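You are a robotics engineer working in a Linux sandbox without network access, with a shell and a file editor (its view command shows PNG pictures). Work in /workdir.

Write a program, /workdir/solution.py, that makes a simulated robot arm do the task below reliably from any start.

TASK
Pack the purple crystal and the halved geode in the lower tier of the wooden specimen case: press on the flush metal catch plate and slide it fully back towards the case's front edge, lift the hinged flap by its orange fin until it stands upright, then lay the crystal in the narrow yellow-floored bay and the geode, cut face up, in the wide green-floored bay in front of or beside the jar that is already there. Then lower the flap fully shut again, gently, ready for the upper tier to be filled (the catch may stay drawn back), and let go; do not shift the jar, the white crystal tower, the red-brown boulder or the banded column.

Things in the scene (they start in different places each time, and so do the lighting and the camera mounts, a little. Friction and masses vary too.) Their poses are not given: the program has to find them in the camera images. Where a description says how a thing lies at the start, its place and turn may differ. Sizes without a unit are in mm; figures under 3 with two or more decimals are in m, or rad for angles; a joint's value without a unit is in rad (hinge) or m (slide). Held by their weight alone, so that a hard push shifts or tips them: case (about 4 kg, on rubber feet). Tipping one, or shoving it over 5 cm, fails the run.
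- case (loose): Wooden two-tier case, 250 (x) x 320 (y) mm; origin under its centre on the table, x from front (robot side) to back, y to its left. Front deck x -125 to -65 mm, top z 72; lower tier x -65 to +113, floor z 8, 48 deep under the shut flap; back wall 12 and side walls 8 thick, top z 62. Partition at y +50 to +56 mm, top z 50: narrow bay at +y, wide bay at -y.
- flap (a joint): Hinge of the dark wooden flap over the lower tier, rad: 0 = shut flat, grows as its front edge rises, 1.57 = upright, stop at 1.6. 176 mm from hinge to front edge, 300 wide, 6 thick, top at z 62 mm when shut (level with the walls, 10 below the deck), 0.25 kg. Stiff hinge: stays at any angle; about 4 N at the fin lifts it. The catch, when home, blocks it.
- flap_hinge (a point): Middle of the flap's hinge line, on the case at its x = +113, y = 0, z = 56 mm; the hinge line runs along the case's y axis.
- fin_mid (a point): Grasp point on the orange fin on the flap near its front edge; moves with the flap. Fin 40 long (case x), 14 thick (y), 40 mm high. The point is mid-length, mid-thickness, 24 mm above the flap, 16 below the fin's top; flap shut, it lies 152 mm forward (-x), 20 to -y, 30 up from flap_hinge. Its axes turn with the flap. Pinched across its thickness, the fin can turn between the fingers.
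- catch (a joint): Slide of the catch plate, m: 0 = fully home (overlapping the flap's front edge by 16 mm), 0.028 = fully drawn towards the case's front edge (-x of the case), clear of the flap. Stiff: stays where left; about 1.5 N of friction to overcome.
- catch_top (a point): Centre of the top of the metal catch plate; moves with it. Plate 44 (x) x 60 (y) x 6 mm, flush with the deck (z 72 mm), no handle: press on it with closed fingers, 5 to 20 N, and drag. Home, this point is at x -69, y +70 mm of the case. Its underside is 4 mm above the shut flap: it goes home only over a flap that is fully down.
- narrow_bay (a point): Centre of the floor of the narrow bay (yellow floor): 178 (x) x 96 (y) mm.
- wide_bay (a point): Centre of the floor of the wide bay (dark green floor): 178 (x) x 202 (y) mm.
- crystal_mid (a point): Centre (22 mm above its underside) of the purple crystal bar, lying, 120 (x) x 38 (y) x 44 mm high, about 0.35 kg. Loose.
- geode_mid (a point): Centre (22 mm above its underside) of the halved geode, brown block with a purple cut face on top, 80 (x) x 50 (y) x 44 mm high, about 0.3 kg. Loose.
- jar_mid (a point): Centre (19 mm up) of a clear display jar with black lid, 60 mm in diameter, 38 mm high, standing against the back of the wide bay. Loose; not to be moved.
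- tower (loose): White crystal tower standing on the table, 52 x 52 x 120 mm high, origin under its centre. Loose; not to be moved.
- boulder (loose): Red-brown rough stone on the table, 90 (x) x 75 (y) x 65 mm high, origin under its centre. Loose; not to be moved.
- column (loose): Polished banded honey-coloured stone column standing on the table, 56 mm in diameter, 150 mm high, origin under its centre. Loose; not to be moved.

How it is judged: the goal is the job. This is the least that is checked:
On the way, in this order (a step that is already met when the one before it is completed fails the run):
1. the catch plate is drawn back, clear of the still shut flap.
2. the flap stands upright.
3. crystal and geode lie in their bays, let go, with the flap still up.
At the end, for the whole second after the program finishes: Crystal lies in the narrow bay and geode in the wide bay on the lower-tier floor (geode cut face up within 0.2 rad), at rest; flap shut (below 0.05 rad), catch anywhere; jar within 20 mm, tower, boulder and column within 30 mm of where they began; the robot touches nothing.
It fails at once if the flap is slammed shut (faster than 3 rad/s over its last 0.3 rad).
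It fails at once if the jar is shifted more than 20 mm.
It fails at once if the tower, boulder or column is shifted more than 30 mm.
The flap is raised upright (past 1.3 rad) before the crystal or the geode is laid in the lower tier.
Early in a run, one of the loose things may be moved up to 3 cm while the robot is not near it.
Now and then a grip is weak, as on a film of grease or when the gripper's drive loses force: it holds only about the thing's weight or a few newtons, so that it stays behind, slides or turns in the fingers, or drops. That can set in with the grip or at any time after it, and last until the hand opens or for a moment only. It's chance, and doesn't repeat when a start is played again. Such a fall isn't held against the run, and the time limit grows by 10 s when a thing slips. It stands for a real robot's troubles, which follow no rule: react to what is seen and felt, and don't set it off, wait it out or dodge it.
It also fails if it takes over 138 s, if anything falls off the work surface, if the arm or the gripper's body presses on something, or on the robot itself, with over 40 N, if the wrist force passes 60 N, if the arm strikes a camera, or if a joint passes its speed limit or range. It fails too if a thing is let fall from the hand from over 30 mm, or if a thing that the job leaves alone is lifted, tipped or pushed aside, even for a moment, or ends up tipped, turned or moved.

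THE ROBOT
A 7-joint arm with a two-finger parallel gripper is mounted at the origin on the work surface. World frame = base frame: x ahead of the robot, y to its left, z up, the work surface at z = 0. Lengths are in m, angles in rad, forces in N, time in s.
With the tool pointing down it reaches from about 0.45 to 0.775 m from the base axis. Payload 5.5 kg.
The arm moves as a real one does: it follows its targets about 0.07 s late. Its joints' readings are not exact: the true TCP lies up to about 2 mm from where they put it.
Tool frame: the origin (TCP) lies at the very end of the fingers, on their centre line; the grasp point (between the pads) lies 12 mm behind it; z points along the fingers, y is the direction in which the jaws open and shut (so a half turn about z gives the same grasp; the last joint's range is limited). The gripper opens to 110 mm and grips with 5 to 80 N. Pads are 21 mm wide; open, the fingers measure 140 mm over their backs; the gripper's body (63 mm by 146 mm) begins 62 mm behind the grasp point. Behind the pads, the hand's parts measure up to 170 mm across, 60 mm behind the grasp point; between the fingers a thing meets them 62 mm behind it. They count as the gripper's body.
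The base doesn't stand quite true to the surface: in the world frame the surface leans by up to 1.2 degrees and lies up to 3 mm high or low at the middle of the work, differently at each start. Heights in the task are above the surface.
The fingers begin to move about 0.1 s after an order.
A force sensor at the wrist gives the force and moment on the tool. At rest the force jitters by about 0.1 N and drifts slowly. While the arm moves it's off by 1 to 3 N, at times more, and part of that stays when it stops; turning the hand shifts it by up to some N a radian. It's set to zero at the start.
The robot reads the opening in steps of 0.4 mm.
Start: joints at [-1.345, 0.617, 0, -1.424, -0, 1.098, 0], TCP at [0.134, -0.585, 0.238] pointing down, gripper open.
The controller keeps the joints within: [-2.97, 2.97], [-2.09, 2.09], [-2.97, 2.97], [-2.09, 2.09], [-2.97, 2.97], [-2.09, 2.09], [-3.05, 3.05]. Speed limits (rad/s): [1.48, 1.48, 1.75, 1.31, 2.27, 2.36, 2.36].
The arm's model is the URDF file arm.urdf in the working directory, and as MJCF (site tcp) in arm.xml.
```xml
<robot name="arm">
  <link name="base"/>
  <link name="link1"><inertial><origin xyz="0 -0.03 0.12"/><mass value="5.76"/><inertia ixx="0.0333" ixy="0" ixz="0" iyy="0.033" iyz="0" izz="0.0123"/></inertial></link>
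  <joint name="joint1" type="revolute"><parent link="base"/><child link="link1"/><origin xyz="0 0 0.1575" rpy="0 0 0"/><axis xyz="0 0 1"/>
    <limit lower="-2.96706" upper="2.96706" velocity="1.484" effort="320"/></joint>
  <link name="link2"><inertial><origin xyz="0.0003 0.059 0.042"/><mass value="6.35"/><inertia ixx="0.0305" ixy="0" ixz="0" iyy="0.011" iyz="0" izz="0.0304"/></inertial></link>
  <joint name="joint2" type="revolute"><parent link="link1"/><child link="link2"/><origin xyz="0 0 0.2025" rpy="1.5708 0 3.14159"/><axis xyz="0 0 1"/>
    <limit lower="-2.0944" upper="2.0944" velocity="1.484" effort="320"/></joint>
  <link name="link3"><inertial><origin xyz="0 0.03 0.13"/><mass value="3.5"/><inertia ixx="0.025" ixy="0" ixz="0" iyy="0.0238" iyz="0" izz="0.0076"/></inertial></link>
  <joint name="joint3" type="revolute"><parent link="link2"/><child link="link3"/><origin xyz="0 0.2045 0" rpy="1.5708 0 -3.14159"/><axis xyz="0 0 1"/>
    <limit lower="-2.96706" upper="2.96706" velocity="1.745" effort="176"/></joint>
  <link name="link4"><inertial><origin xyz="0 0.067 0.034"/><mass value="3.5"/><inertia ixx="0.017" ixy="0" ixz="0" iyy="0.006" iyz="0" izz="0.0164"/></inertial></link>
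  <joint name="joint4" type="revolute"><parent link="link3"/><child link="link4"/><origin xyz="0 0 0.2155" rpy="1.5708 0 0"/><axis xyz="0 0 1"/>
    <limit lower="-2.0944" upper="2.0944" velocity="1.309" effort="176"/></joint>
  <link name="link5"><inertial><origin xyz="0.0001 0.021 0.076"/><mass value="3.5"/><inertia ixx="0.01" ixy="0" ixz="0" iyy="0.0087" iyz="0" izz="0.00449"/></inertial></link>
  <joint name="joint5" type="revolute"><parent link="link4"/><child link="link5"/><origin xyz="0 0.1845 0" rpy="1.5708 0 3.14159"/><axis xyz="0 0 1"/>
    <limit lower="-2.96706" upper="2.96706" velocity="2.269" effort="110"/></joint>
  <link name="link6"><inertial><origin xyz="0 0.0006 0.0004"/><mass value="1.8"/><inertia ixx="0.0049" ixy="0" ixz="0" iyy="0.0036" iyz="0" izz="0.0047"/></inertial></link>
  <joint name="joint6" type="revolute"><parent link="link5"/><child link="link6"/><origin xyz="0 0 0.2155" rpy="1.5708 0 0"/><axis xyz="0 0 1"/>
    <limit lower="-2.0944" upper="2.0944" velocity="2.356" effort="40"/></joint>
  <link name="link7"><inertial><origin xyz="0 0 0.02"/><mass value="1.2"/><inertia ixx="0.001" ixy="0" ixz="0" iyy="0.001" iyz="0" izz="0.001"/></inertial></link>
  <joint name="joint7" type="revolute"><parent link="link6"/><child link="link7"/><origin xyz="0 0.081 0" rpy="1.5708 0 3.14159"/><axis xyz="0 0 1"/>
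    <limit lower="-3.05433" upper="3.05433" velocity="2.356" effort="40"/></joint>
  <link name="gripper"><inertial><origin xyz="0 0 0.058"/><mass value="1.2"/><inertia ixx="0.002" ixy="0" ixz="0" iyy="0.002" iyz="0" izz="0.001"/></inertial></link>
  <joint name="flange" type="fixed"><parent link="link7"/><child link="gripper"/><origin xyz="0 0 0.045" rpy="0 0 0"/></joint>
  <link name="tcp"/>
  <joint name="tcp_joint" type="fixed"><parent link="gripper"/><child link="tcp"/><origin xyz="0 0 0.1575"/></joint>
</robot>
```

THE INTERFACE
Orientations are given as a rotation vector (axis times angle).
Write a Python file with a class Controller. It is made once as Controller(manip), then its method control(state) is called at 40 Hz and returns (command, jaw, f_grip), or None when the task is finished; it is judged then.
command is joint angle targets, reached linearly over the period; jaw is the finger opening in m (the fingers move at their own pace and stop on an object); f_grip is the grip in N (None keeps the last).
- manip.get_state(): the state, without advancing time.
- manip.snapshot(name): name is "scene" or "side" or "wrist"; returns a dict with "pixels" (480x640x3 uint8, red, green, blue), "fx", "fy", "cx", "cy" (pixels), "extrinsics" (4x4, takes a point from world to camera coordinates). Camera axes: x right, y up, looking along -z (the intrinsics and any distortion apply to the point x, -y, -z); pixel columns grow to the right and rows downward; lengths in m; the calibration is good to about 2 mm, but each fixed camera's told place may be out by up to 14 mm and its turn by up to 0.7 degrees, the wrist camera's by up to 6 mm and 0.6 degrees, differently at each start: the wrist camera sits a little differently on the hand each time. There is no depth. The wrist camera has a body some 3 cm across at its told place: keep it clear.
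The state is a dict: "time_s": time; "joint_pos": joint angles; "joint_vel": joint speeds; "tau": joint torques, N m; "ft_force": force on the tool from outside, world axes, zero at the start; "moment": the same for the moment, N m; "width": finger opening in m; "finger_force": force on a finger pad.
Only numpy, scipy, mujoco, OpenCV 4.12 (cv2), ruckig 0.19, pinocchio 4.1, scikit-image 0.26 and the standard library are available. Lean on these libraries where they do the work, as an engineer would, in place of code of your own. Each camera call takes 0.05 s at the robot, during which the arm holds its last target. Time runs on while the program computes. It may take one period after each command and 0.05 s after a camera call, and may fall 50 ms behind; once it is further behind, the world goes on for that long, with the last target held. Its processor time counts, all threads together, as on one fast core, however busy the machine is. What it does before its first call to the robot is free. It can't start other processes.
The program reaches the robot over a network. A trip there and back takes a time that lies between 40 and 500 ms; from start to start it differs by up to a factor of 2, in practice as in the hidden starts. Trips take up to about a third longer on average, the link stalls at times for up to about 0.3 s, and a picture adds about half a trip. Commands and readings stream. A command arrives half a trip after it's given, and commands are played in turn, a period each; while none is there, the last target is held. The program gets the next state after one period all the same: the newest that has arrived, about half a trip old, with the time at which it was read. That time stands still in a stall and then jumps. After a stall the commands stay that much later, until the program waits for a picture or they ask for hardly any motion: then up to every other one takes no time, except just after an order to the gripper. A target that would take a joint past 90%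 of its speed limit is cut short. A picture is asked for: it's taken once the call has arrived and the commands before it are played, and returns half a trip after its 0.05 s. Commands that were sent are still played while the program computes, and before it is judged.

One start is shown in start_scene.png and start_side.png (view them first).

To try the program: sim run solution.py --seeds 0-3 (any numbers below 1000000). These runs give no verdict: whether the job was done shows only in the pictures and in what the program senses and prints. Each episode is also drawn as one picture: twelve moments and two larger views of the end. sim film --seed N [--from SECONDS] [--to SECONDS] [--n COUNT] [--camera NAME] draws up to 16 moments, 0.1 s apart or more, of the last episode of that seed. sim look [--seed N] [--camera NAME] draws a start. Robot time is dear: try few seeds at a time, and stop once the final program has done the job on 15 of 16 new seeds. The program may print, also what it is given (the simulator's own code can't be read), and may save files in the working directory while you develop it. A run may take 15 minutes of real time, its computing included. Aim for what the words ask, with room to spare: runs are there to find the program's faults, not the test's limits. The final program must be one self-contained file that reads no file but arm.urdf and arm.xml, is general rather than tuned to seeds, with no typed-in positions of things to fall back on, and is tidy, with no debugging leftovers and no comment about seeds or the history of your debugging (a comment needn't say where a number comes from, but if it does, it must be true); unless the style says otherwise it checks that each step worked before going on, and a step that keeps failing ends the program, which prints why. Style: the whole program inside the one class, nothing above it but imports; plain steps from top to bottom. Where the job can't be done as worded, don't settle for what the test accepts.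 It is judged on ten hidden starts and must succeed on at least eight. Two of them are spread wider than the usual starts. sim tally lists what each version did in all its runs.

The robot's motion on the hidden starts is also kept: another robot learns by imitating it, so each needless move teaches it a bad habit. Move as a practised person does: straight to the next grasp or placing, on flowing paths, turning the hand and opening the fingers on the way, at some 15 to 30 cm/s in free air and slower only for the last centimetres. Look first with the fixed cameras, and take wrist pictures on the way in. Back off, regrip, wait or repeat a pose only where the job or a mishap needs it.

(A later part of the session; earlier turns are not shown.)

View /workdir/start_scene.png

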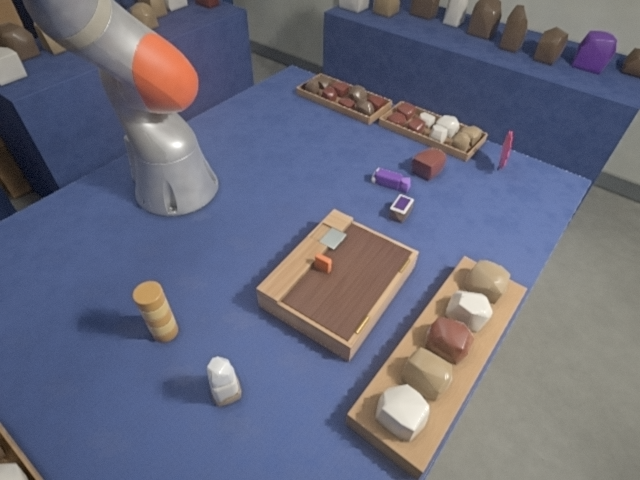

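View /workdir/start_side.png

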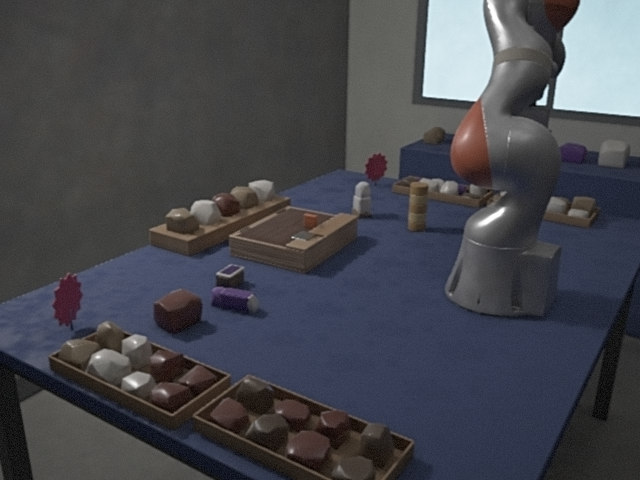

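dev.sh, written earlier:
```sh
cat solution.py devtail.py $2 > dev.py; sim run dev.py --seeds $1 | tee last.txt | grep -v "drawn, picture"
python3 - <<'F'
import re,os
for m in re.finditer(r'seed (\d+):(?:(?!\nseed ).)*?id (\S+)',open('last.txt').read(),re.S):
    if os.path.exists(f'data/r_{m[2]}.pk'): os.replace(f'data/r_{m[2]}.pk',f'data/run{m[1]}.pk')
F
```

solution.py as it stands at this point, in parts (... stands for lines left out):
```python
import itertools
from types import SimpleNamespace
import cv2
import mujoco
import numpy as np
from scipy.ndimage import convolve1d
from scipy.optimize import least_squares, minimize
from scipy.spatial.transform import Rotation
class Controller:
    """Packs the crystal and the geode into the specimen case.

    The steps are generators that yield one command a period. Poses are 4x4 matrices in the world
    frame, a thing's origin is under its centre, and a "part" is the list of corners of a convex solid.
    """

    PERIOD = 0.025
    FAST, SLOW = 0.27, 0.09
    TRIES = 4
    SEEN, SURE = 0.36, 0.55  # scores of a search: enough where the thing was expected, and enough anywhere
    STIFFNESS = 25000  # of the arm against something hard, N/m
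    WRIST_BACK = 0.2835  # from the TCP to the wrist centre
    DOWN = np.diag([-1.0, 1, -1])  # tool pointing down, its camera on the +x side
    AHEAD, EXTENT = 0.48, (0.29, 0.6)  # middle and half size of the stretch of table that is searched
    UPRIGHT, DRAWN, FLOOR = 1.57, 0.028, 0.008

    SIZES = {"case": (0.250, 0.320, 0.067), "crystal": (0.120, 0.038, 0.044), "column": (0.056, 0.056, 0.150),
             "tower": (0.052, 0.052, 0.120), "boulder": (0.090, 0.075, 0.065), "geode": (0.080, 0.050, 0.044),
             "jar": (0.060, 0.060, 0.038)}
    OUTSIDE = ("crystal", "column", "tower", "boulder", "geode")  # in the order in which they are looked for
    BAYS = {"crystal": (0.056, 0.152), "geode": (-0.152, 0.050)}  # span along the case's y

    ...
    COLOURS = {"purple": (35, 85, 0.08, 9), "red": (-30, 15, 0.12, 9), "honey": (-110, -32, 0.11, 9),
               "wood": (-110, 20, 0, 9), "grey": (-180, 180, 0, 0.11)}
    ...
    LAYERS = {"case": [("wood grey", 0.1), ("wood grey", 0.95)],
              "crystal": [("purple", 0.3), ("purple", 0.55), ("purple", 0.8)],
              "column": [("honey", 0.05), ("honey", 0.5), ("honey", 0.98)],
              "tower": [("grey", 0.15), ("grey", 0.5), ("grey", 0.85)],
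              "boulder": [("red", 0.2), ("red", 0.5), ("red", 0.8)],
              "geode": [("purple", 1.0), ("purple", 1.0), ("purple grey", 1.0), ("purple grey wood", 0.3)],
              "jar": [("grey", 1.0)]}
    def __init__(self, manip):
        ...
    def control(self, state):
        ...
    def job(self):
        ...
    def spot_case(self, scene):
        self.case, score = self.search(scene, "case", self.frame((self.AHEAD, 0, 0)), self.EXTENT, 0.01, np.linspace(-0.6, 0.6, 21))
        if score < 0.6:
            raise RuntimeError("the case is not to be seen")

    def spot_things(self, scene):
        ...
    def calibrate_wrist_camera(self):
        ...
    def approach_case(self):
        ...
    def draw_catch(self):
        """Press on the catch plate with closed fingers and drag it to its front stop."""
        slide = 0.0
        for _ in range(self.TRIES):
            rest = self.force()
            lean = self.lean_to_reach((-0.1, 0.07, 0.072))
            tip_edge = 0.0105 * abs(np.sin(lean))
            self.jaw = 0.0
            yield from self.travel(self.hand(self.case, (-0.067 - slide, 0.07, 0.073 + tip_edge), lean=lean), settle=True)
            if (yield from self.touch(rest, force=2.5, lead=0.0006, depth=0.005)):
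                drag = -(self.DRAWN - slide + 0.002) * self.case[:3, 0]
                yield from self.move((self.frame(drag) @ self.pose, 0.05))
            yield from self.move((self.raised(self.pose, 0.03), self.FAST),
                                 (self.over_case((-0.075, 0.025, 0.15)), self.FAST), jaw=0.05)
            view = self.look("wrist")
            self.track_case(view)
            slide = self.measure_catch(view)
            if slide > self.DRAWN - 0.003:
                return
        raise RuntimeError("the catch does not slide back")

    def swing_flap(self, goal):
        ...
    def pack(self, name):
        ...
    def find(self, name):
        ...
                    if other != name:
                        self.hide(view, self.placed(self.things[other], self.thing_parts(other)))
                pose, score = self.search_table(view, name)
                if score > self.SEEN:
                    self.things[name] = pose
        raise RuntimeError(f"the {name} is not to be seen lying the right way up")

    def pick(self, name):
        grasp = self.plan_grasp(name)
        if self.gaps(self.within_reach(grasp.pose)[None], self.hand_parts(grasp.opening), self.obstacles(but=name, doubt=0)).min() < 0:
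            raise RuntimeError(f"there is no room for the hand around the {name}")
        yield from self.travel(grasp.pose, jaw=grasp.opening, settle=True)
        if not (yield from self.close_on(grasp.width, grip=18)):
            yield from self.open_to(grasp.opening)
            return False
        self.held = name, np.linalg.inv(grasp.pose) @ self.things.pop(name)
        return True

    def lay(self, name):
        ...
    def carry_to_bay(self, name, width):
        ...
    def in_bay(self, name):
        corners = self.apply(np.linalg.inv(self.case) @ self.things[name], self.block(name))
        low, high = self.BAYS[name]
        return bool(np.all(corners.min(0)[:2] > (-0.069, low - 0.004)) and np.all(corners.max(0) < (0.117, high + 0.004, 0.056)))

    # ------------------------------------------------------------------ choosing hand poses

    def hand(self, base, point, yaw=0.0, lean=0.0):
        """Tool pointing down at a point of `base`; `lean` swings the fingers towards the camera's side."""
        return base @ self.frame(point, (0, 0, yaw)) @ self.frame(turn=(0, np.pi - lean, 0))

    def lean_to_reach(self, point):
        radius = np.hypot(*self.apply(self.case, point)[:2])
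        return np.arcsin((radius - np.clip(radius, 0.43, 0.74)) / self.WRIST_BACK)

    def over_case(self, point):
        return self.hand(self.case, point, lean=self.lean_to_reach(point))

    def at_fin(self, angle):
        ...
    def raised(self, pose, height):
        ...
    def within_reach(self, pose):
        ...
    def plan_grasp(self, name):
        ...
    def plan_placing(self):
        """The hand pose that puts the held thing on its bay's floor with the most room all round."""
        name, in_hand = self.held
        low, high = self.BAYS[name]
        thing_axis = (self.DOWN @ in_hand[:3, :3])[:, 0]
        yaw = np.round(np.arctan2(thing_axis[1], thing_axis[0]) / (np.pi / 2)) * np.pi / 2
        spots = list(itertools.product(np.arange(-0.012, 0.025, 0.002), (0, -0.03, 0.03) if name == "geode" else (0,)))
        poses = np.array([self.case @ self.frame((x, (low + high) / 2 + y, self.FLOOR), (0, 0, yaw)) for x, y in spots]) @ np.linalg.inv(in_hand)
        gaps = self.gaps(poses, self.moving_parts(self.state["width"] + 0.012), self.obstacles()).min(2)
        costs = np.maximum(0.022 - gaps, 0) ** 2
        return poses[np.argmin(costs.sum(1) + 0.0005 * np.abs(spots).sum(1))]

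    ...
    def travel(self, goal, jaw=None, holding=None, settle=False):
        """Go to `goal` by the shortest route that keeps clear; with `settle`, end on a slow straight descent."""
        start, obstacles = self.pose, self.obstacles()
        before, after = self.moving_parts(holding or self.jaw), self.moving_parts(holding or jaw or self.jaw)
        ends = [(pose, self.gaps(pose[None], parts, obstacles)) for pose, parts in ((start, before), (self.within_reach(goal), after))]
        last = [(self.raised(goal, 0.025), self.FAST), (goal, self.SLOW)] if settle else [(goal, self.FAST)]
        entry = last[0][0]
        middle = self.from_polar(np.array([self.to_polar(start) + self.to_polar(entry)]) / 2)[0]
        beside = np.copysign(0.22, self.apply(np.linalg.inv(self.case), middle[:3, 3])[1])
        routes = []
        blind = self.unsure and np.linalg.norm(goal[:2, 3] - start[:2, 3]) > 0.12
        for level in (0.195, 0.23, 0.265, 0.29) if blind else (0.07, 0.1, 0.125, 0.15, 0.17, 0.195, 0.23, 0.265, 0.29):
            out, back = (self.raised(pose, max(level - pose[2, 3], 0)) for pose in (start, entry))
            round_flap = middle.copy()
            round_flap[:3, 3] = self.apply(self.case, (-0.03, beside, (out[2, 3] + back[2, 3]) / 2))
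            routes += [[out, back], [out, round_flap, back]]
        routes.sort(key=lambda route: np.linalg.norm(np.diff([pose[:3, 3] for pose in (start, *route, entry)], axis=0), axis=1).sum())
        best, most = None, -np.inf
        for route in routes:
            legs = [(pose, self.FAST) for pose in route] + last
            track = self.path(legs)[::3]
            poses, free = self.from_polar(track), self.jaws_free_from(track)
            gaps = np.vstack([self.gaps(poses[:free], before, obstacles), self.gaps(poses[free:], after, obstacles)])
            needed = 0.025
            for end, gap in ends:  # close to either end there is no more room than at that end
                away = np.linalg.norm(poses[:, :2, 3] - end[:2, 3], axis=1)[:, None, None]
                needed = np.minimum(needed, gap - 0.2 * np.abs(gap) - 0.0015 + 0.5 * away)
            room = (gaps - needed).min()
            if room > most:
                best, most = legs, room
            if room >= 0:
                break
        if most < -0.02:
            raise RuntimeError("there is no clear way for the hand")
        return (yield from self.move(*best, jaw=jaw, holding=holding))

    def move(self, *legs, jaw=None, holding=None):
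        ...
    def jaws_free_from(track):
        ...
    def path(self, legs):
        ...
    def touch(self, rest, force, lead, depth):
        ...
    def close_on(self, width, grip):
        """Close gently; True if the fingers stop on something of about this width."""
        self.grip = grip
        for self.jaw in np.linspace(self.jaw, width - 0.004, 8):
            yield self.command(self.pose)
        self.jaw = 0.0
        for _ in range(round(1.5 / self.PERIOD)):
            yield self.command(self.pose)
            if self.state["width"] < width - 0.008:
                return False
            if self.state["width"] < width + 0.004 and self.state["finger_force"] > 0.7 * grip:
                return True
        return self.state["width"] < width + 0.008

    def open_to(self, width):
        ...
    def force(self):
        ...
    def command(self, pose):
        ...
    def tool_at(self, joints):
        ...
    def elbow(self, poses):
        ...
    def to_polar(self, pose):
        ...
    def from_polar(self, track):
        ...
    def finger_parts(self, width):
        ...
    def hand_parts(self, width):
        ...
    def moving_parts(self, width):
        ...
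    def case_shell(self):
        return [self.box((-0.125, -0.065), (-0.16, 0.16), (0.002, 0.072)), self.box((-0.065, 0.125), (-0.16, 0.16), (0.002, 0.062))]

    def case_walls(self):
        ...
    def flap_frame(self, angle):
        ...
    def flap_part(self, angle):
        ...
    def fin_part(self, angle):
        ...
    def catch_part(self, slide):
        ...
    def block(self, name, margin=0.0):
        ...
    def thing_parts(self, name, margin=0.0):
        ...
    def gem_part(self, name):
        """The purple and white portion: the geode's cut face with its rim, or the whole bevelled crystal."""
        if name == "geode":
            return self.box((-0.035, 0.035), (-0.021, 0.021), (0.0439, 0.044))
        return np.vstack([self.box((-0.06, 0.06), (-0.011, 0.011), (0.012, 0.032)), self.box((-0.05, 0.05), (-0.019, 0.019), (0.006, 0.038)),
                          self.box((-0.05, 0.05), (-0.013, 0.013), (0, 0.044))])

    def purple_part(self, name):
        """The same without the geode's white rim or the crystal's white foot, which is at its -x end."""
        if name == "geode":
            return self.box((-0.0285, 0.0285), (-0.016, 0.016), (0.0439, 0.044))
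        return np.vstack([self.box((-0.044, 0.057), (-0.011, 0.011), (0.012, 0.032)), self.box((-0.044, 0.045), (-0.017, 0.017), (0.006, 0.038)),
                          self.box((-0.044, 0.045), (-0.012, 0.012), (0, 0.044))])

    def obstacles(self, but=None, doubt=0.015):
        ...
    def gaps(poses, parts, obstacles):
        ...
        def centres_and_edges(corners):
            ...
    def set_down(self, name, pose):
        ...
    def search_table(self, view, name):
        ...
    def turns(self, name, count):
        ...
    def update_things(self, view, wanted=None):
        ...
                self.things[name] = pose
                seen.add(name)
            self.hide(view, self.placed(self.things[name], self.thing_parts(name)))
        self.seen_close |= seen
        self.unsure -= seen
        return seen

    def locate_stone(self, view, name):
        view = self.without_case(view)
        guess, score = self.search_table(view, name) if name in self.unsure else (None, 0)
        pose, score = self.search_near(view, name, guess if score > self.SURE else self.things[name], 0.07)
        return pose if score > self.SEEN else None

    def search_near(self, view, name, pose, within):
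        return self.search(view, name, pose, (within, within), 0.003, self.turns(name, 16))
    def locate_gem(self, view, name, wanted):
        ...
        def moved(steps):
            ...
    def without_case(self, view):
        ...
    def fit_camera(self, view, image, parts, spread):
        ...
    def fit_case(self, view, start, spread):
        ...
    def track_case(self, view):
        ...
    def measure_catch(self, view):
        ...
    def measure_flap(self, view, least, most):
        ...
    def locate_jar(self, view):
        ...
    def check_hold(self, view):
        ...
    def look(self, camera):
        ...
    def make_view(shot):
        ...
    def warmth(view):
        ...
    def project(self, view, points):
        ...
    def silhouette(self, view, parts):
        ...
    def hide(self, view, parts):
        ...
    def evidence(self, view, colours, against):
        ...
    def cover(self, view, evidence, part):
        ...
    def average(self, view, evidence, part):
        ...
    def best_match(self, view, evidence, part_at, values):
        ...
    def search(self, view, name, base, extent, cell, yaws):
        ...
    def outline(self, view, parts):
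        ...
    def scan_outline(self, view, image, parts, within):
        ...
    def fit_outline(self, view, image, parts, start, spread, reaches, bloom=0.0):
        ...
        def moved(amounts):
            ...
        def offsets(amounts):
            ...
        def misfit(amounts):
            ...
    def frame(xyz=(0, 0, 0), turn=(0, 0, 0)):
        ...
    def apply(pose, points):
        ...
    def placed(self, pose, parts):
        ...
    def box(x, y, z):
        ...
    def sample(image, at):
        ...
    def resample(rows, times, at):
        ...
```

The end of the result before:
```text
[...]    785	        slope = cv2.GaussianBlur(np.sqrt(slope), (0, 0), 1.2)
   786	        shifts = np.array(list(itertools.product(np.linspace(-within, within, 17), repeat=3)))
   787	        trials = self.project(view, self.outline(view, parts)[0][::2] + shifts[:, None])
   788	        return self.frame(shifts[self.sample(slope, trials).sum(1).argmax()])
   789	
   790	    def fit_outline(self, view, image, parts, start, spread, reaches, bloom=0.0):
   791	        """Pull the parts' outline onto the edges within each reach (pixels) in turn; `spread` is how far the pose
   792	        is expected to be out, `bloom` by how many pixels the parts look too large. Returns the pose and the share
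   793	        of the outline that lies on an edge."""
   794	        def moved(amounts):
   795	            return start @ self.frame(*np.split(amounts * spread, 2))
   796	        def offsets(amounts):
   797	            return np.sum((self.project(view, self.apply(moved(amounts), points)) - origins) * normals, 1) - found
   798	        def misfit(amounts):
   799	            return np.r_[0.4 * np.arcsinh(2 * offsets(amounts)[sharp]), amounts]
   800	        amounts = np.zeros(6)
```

```bash
cd /workdir && cat -n solution.py | sed -n 800,900p; cat ed.py; cat dev.sh; awk 'length>130{print FILENAME": "FNR": "length}' solution.py; sim tally | tail -30
```

```text
   800	        amounts = np.zeros(6)
   801	        for reach in reaches:
   802	            points, normals = self.outline(view, self.placed(moved(amounts), parts))
   803	            if len(points) < 10:
   804	                return start, 0.0
   805	            origins, points = self.project(view, points), self.apply(np.linalg.inv(moved(amounts)), points)
   806	            steps = np.arange(-reach - 1, reach + 1.1, 0.5)
   807	            profiles = np.atleast_3d(self.sample(image, origins[:, None] + normals[:, None] * steps[:, None]))
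   808	            contrast = np.linalg.norm(profiles[:, 4:] - profiles[:, :-4], axis=2).astype(float)
   809	            weights = contrast ** 6 + 1e-9
   810	            found, sharp = weights @ steps[2:-2] / weights.sum(1) - bloom, contrast.max(1) > 15
   811	            amounts = least_squares(misfit, amounts, method="lm", xtol=1e-3, ftol=1e-3).x
   812	        return moved(amounts), np.mean(sharp & (np.abs(offsets(amounts)) < 1.5))
   813	
   814	    # ------------------------------------------------------------------ small helpers
   815	
   816	    @staticmethod
   817	    def frame(xyz=(0, 0, 0), turn=(0, 0, 0)):
   818	        pose = np.eye(4)
   819	        pose[:3, :3], pose[:3, 3] = cv2.Rodrigues(np.array(turn, float))[0], xyz
   820	        return pose
   821	
   822	    @staticmethod
   823	    def apply(pose, points):
   824	        return np.asarray(points) @ pose[:3, :3].T + pose[:3, 3]
   825	
   826	    def placed(self, pose, parts):
   827	        return [self.apply(pose, part) for part in parts]
   828	
   829	    @staticmethod
   830	    def box(x, y, z):
   831	        return np.array(list(itertools.product(x, y, z)), float)
   832	
   833	    @staticmethod
   834	    def sample(image, at):
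   835	        return cv2.remap(image, at.astype(np.float32), None, cv2.INTER_LINEAR)
   836	
   837	    @staticmethod
   838	    def resample(rows, times, at):
   839	        return np.column_stack([np.interp(at, times, column) for column in rows.T])
def edit(pairs,f='solution.py'):
    s=open(f).read()
    for a,b in pairs:
        if isinstance(a,tuple):
            i=s.index(a[0]); j=s.index(a[1],i); s=s[:i]+b+s[j:]
        else:
            assert s.count(a)==1,(s.count(a),a); s=s.replace(a,b)
    open(f,'w').write(s)
cat solution.py devtail.py $2 > dev.py; sim run dev.py --seeds $1 | tee last.txt | grep -v "drawn, picture"
python3 - <<'F'
import re,os
for m in re.finditer(r'seed (\d+):(?:(?!\nseed ).)*?id (\S+)',open('last.txt').read(),re.S):
    if os.path.exists(f'data/r_{m[2]}.pk'): os.replace(f'data/r_{m[2]}.pk',f'data/run{m[1]}.pk')
F
solution.py: 90: 132
solution.py: 197: 135
solution.py: 300: 145
solution.py: 311: 135
solution.py: 323: 134
solution.py: 482: 132
solution.py: 518: 141
solution.py: 525: 145
version 1, probe.py: 2 runs, on seeds 1-2; peak wrist force 4 N, highest fall 0 mm, largest shift of a thing to be left alone 0 mm
version 2, probe2.py: 24 runs, on seeds 0-23; peak wrist force 0 N, highest fall 0 mm, largest shift of a thing to be left alone 0 mm
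version 3, probe3.py: 2 runs, on seeds 11,14; peak wrist force 60 N, highest fall 0 mm, largest shift of a thing to be left alone 52 mm
version 4, probe3.py: 2 runs, on seeds 11,14; peak wrist force 17 N, highest fall 0 mm, largest shift of a thing to be left alone 0 mm
version 5, dev.py: 2 runs, on seeds 0,14; peak wrist force 37 N, highest fall 1 mm, largest shift of a thing to be left alone 1 mm
version 6, dev.py: 4 runs, on seeds 1-4; peak wrist force 31 N, highest fall 0 mm, largest shift of a thing to be left alone 4 mm
version 7, dev.py: 8 runs, on seeds 5-12; peak wrist force 55 N, highest fall 6 mm, largest shift of a thing to be left alone 10 mm
version 8, dev.py: 6 runs, on seeds 5,10,12-13,15-16; peak wrist force 37 N, highest fall 0 mm, largest shift of a thing to be left alone 1 mm
version 9, dev.py: 2 runs, on seeds 17,20; peak wrist force 22 N, highest fall 7 mm, largest shift of a thing to be left alone 1 mm
version 10, dev.py: 1 runs, on seeds 20; peak wrist force 33 N, highest fall 0 mm, largest shift of a thing to be left alone 2 mm
version 11, dev.py: 1 runs, on seeds 21; peak wrist force 13 N, highest fall 10 mm, largest shift of a thing to be left alone 0 mm
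version 12, dev.py: 4 runs, on seeds 18-19,22-23; peak wrist force 26 N, highest fall 0 mm, largest shift of a thing to be left alone 1 mm
The program as it stands hasn't run.
```

```bash
cd /workdir && cp solution.py before_tidy.py && cat > e10.py <<'F'
from ed import edit
edit([
('''    FAST, SLOW = 0.27, 0.09
''','''    FAST, SLOW = 0.27, 0.09  # m/s in free air, and over the last centimetres
'''),
('''    UPRIGHT, DRAWN, FLOOR = 1.57, 0.028, 0.008
''','''    UPRIGHT, DRAWN, FLOOR = 1.57, 0.028, 0.008  # the open flap's angle, the catch's travel, the height of the bays' floor
'''),
('''        self.case, score = self.search(scene, "case", self.frame((self.AHEAD, 0, 0)), self.EXTENT, 0.01, np.linspace(-0.6, 0.6, 21))
''','''        """Find roughly where the case stands, from the scene camera."""
        middle, turns = self.frame((self.AHEAD, 0, 0)), np.linspace(-0.6, 0.6, 21)
        self.case, score = self.search(scene, "case", middle, self.EXTENT, 0.01, turns)
'''),
('''    def pick(self, name):
        grasp = self.plan_grasp(name)
        if self.gaps(self.within_reach(grasp.pose)[None], self.hand_parts(grasp.opening), self.obstacles(but=name, doubt=0)).min() < 0:
''','''    def pick(self, name):
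        """Go down round a thing and grip it; False if the fingers do not stop on it."""
        grasp, obstacles = self.plan_grasp(name), self.obstacles(but=name, doubt=0)
        if self.gaps(self.within_reach(grasp.pose)[None], self.hand_parts(grasp.opening), obstacles).min() < 0:
'''),
('''        self.held = name, np.linalg.inv(grasp.pose) @ self.things.pop(name)
''','''        self.held, self.last_held = (name, np.linalg.inv(grasp.pose) @ self.things.pop(name)), grasp.pose
'''),
('''def hand(self, base, point, yaw=0.0, lean=0.0):''','''def hand(self, base, point, lean=0.0):'''),
('''self.frame(point, (0, 0, yaw)) @ self.frame(turn=(0, np.pi - lean, 0))''','''self.frame(point, (0, np.pi - lean, 0))'''),
('''    def lean_to_reach(self, point):
''','''    def lean_to_reach(self, point):
        """How far the hand must lean for the arm to reach a point of the case."""
'''),
('''        poses = np.array([self.case @ self.frame((x, (low + high) / 2 + y, self.FLOOR), (0, 0, yaw)) for x, y in spots]) @ np.linalg.inv(in_hand)
''','''        laid = np.array([self.frame((x, (low + high) / 2 + y, self.FLOOR), (0, 0, yaw)) for x, y in spots])
        poses = self.case @ laid @ np.linalg.inv(in_hand)
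'''),
('''        ends = [(pose, self.gaps(pose[None], parts, obstacles)) for pose, parts in ((start, before), (self.within_reach(goal), after))]
''','''        ends = [(pose, self.gaps(pose[None], parts, obstacles))
                for pose, parts in ((start, before), (self.within_reach(goal), after))]
'''),
('''        routes = []
        blind = self.unsure and np.linalg.norm(goal[:2, 3] - start[:2, 3]) > 0.12
        for level in (0.195, 0.23, 0.265, 0.29) if blind else (0.07, 0.1, 0.125, 0.15, 0.17, 0.195, 0.23, 0.265, 0.29):
''','''        routes, levels = [], (0.195, 0.23, 0.265, 0.29)  # these clear the tallest stone, wherever it stands
        if not self.unsure or np.linalg.norm(goal[:2, 3] - start[:2, 3]) < 0.12:
            levels = (0.07, 0.1, 0.125, 0.15, 0.17) + levels
        for level in levels:
'''),
('''        routes.sort(key=lambda route: np.linalg.norm(np.diff([pose[:3, 3] for pose in (start, *route, entry)], axis=0), axis=1).sum())
''','''        routes.sort(key=lambda route: sum(np.linalg.norm(a[:3, 3] - b[:3, 3]) for a, b in zip((start, *route), (*route, entry))))
'''),
('''        for self.jaw in np.linspace(self.jaw, width - 0.004, 8):
''','''        for opening in np.linspace(self.jaw, width - 0.004, 8):
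            self.jaw = opening
'''),
('''        return [self.box((-0.125, -0.065), (-0.16, 0.16), (0.002, 0.072)), self.box(''','''        return [self.box((-0.125, -0.065), (-0.16, 0.16), (0.002, 0.072)),
                self.box('''),
('''(0.012, 0.032)), self.box((-0.05, 0.05)''','''(0.012, 0.032)),
                          self.box((-0.05, 0.05)'''),
('''(0.012, 0.032)), self.box((-0.044, 0.045)''','''(0.012, 0.032)),
                          self.box((-0.044, 0.045)'''),
('''    def locate_stone(self, view, name):
''','''    def locate_stone(self, view, name):
        """Place of a stone that is to be left alone; one not yet seen plainly is looked for all over the picture."""
'''),
])
F
python3 e10.py && python3 -m pyflakes solution.py; grep -n "self.hand(" solution.py; sim run solution.py --seeds 200-203
```

```text
135:            yield from self.travel(self.hand(self.case, (-0.067 - slide, 0.07, 0.073 + tip_edge), lean=lean), settle=True)
260:        return self.hand(self.case, point, lean=self.lean_to_reach(point))
287:            poses = [self.hand(base, (shift, 0, height)) for shift, height in choices]
seed 200: ran (49.26 s, 0.37 s of it while the program computed)
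  peaks (forces smoothed over 0.04 s; joint_speed as a share of its limit): {'wrist_N': 24.66, 'joint_speed': 0.69}
  printed:
    Done: crystal and geode packed, flap shut.
seed 201: ran (44.93 s, 0.37 s of it while the program computed)
  peaks (forces smoothed over 0.04 s; joint_speed as a share of its limit): {'wrist_N': 23.24, 'joint_speed': 0.68}
  printed:
    Done: crystal and geode packed, flap shut.
seed 202: ran (48.78 s, 0.4 s of it while the program computed)
  peaks (forces smoothed over 0.04 s; joint_speed as a share of its limit): {'wrist_N': 25.58, 'joint_speed': 0.69}
  printed:
    Done: crystal and geode packed, flap shut.
seed 203: ran (43.4 s, 0.43 s of it while the program computed)
  peaks (forces smoothed over 0.04 s; joint_speed as a share of its limit): {'wrist_N': 23.19, 'joint_speed': 0.69}
  printed:
    Done: crystal and geode packed, flap shut.
seed 200 drawn, picture: /workdir/pics/film_62_200.png
seed 201 drawn, picture: /workdir/pics/film_62_201.png
seed 202 drawn, picture: /workdir/pics/film_62_202.png
seed 203 drawn, picture: /workdir/pics/film_62_203.png
4 run
```

View /workdir/pics/film_62_200.png

View /workdir/pics/film_62_201.png

View /workdir/pics/film_62_202.png

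View /workdir/pics/film_62_203.png

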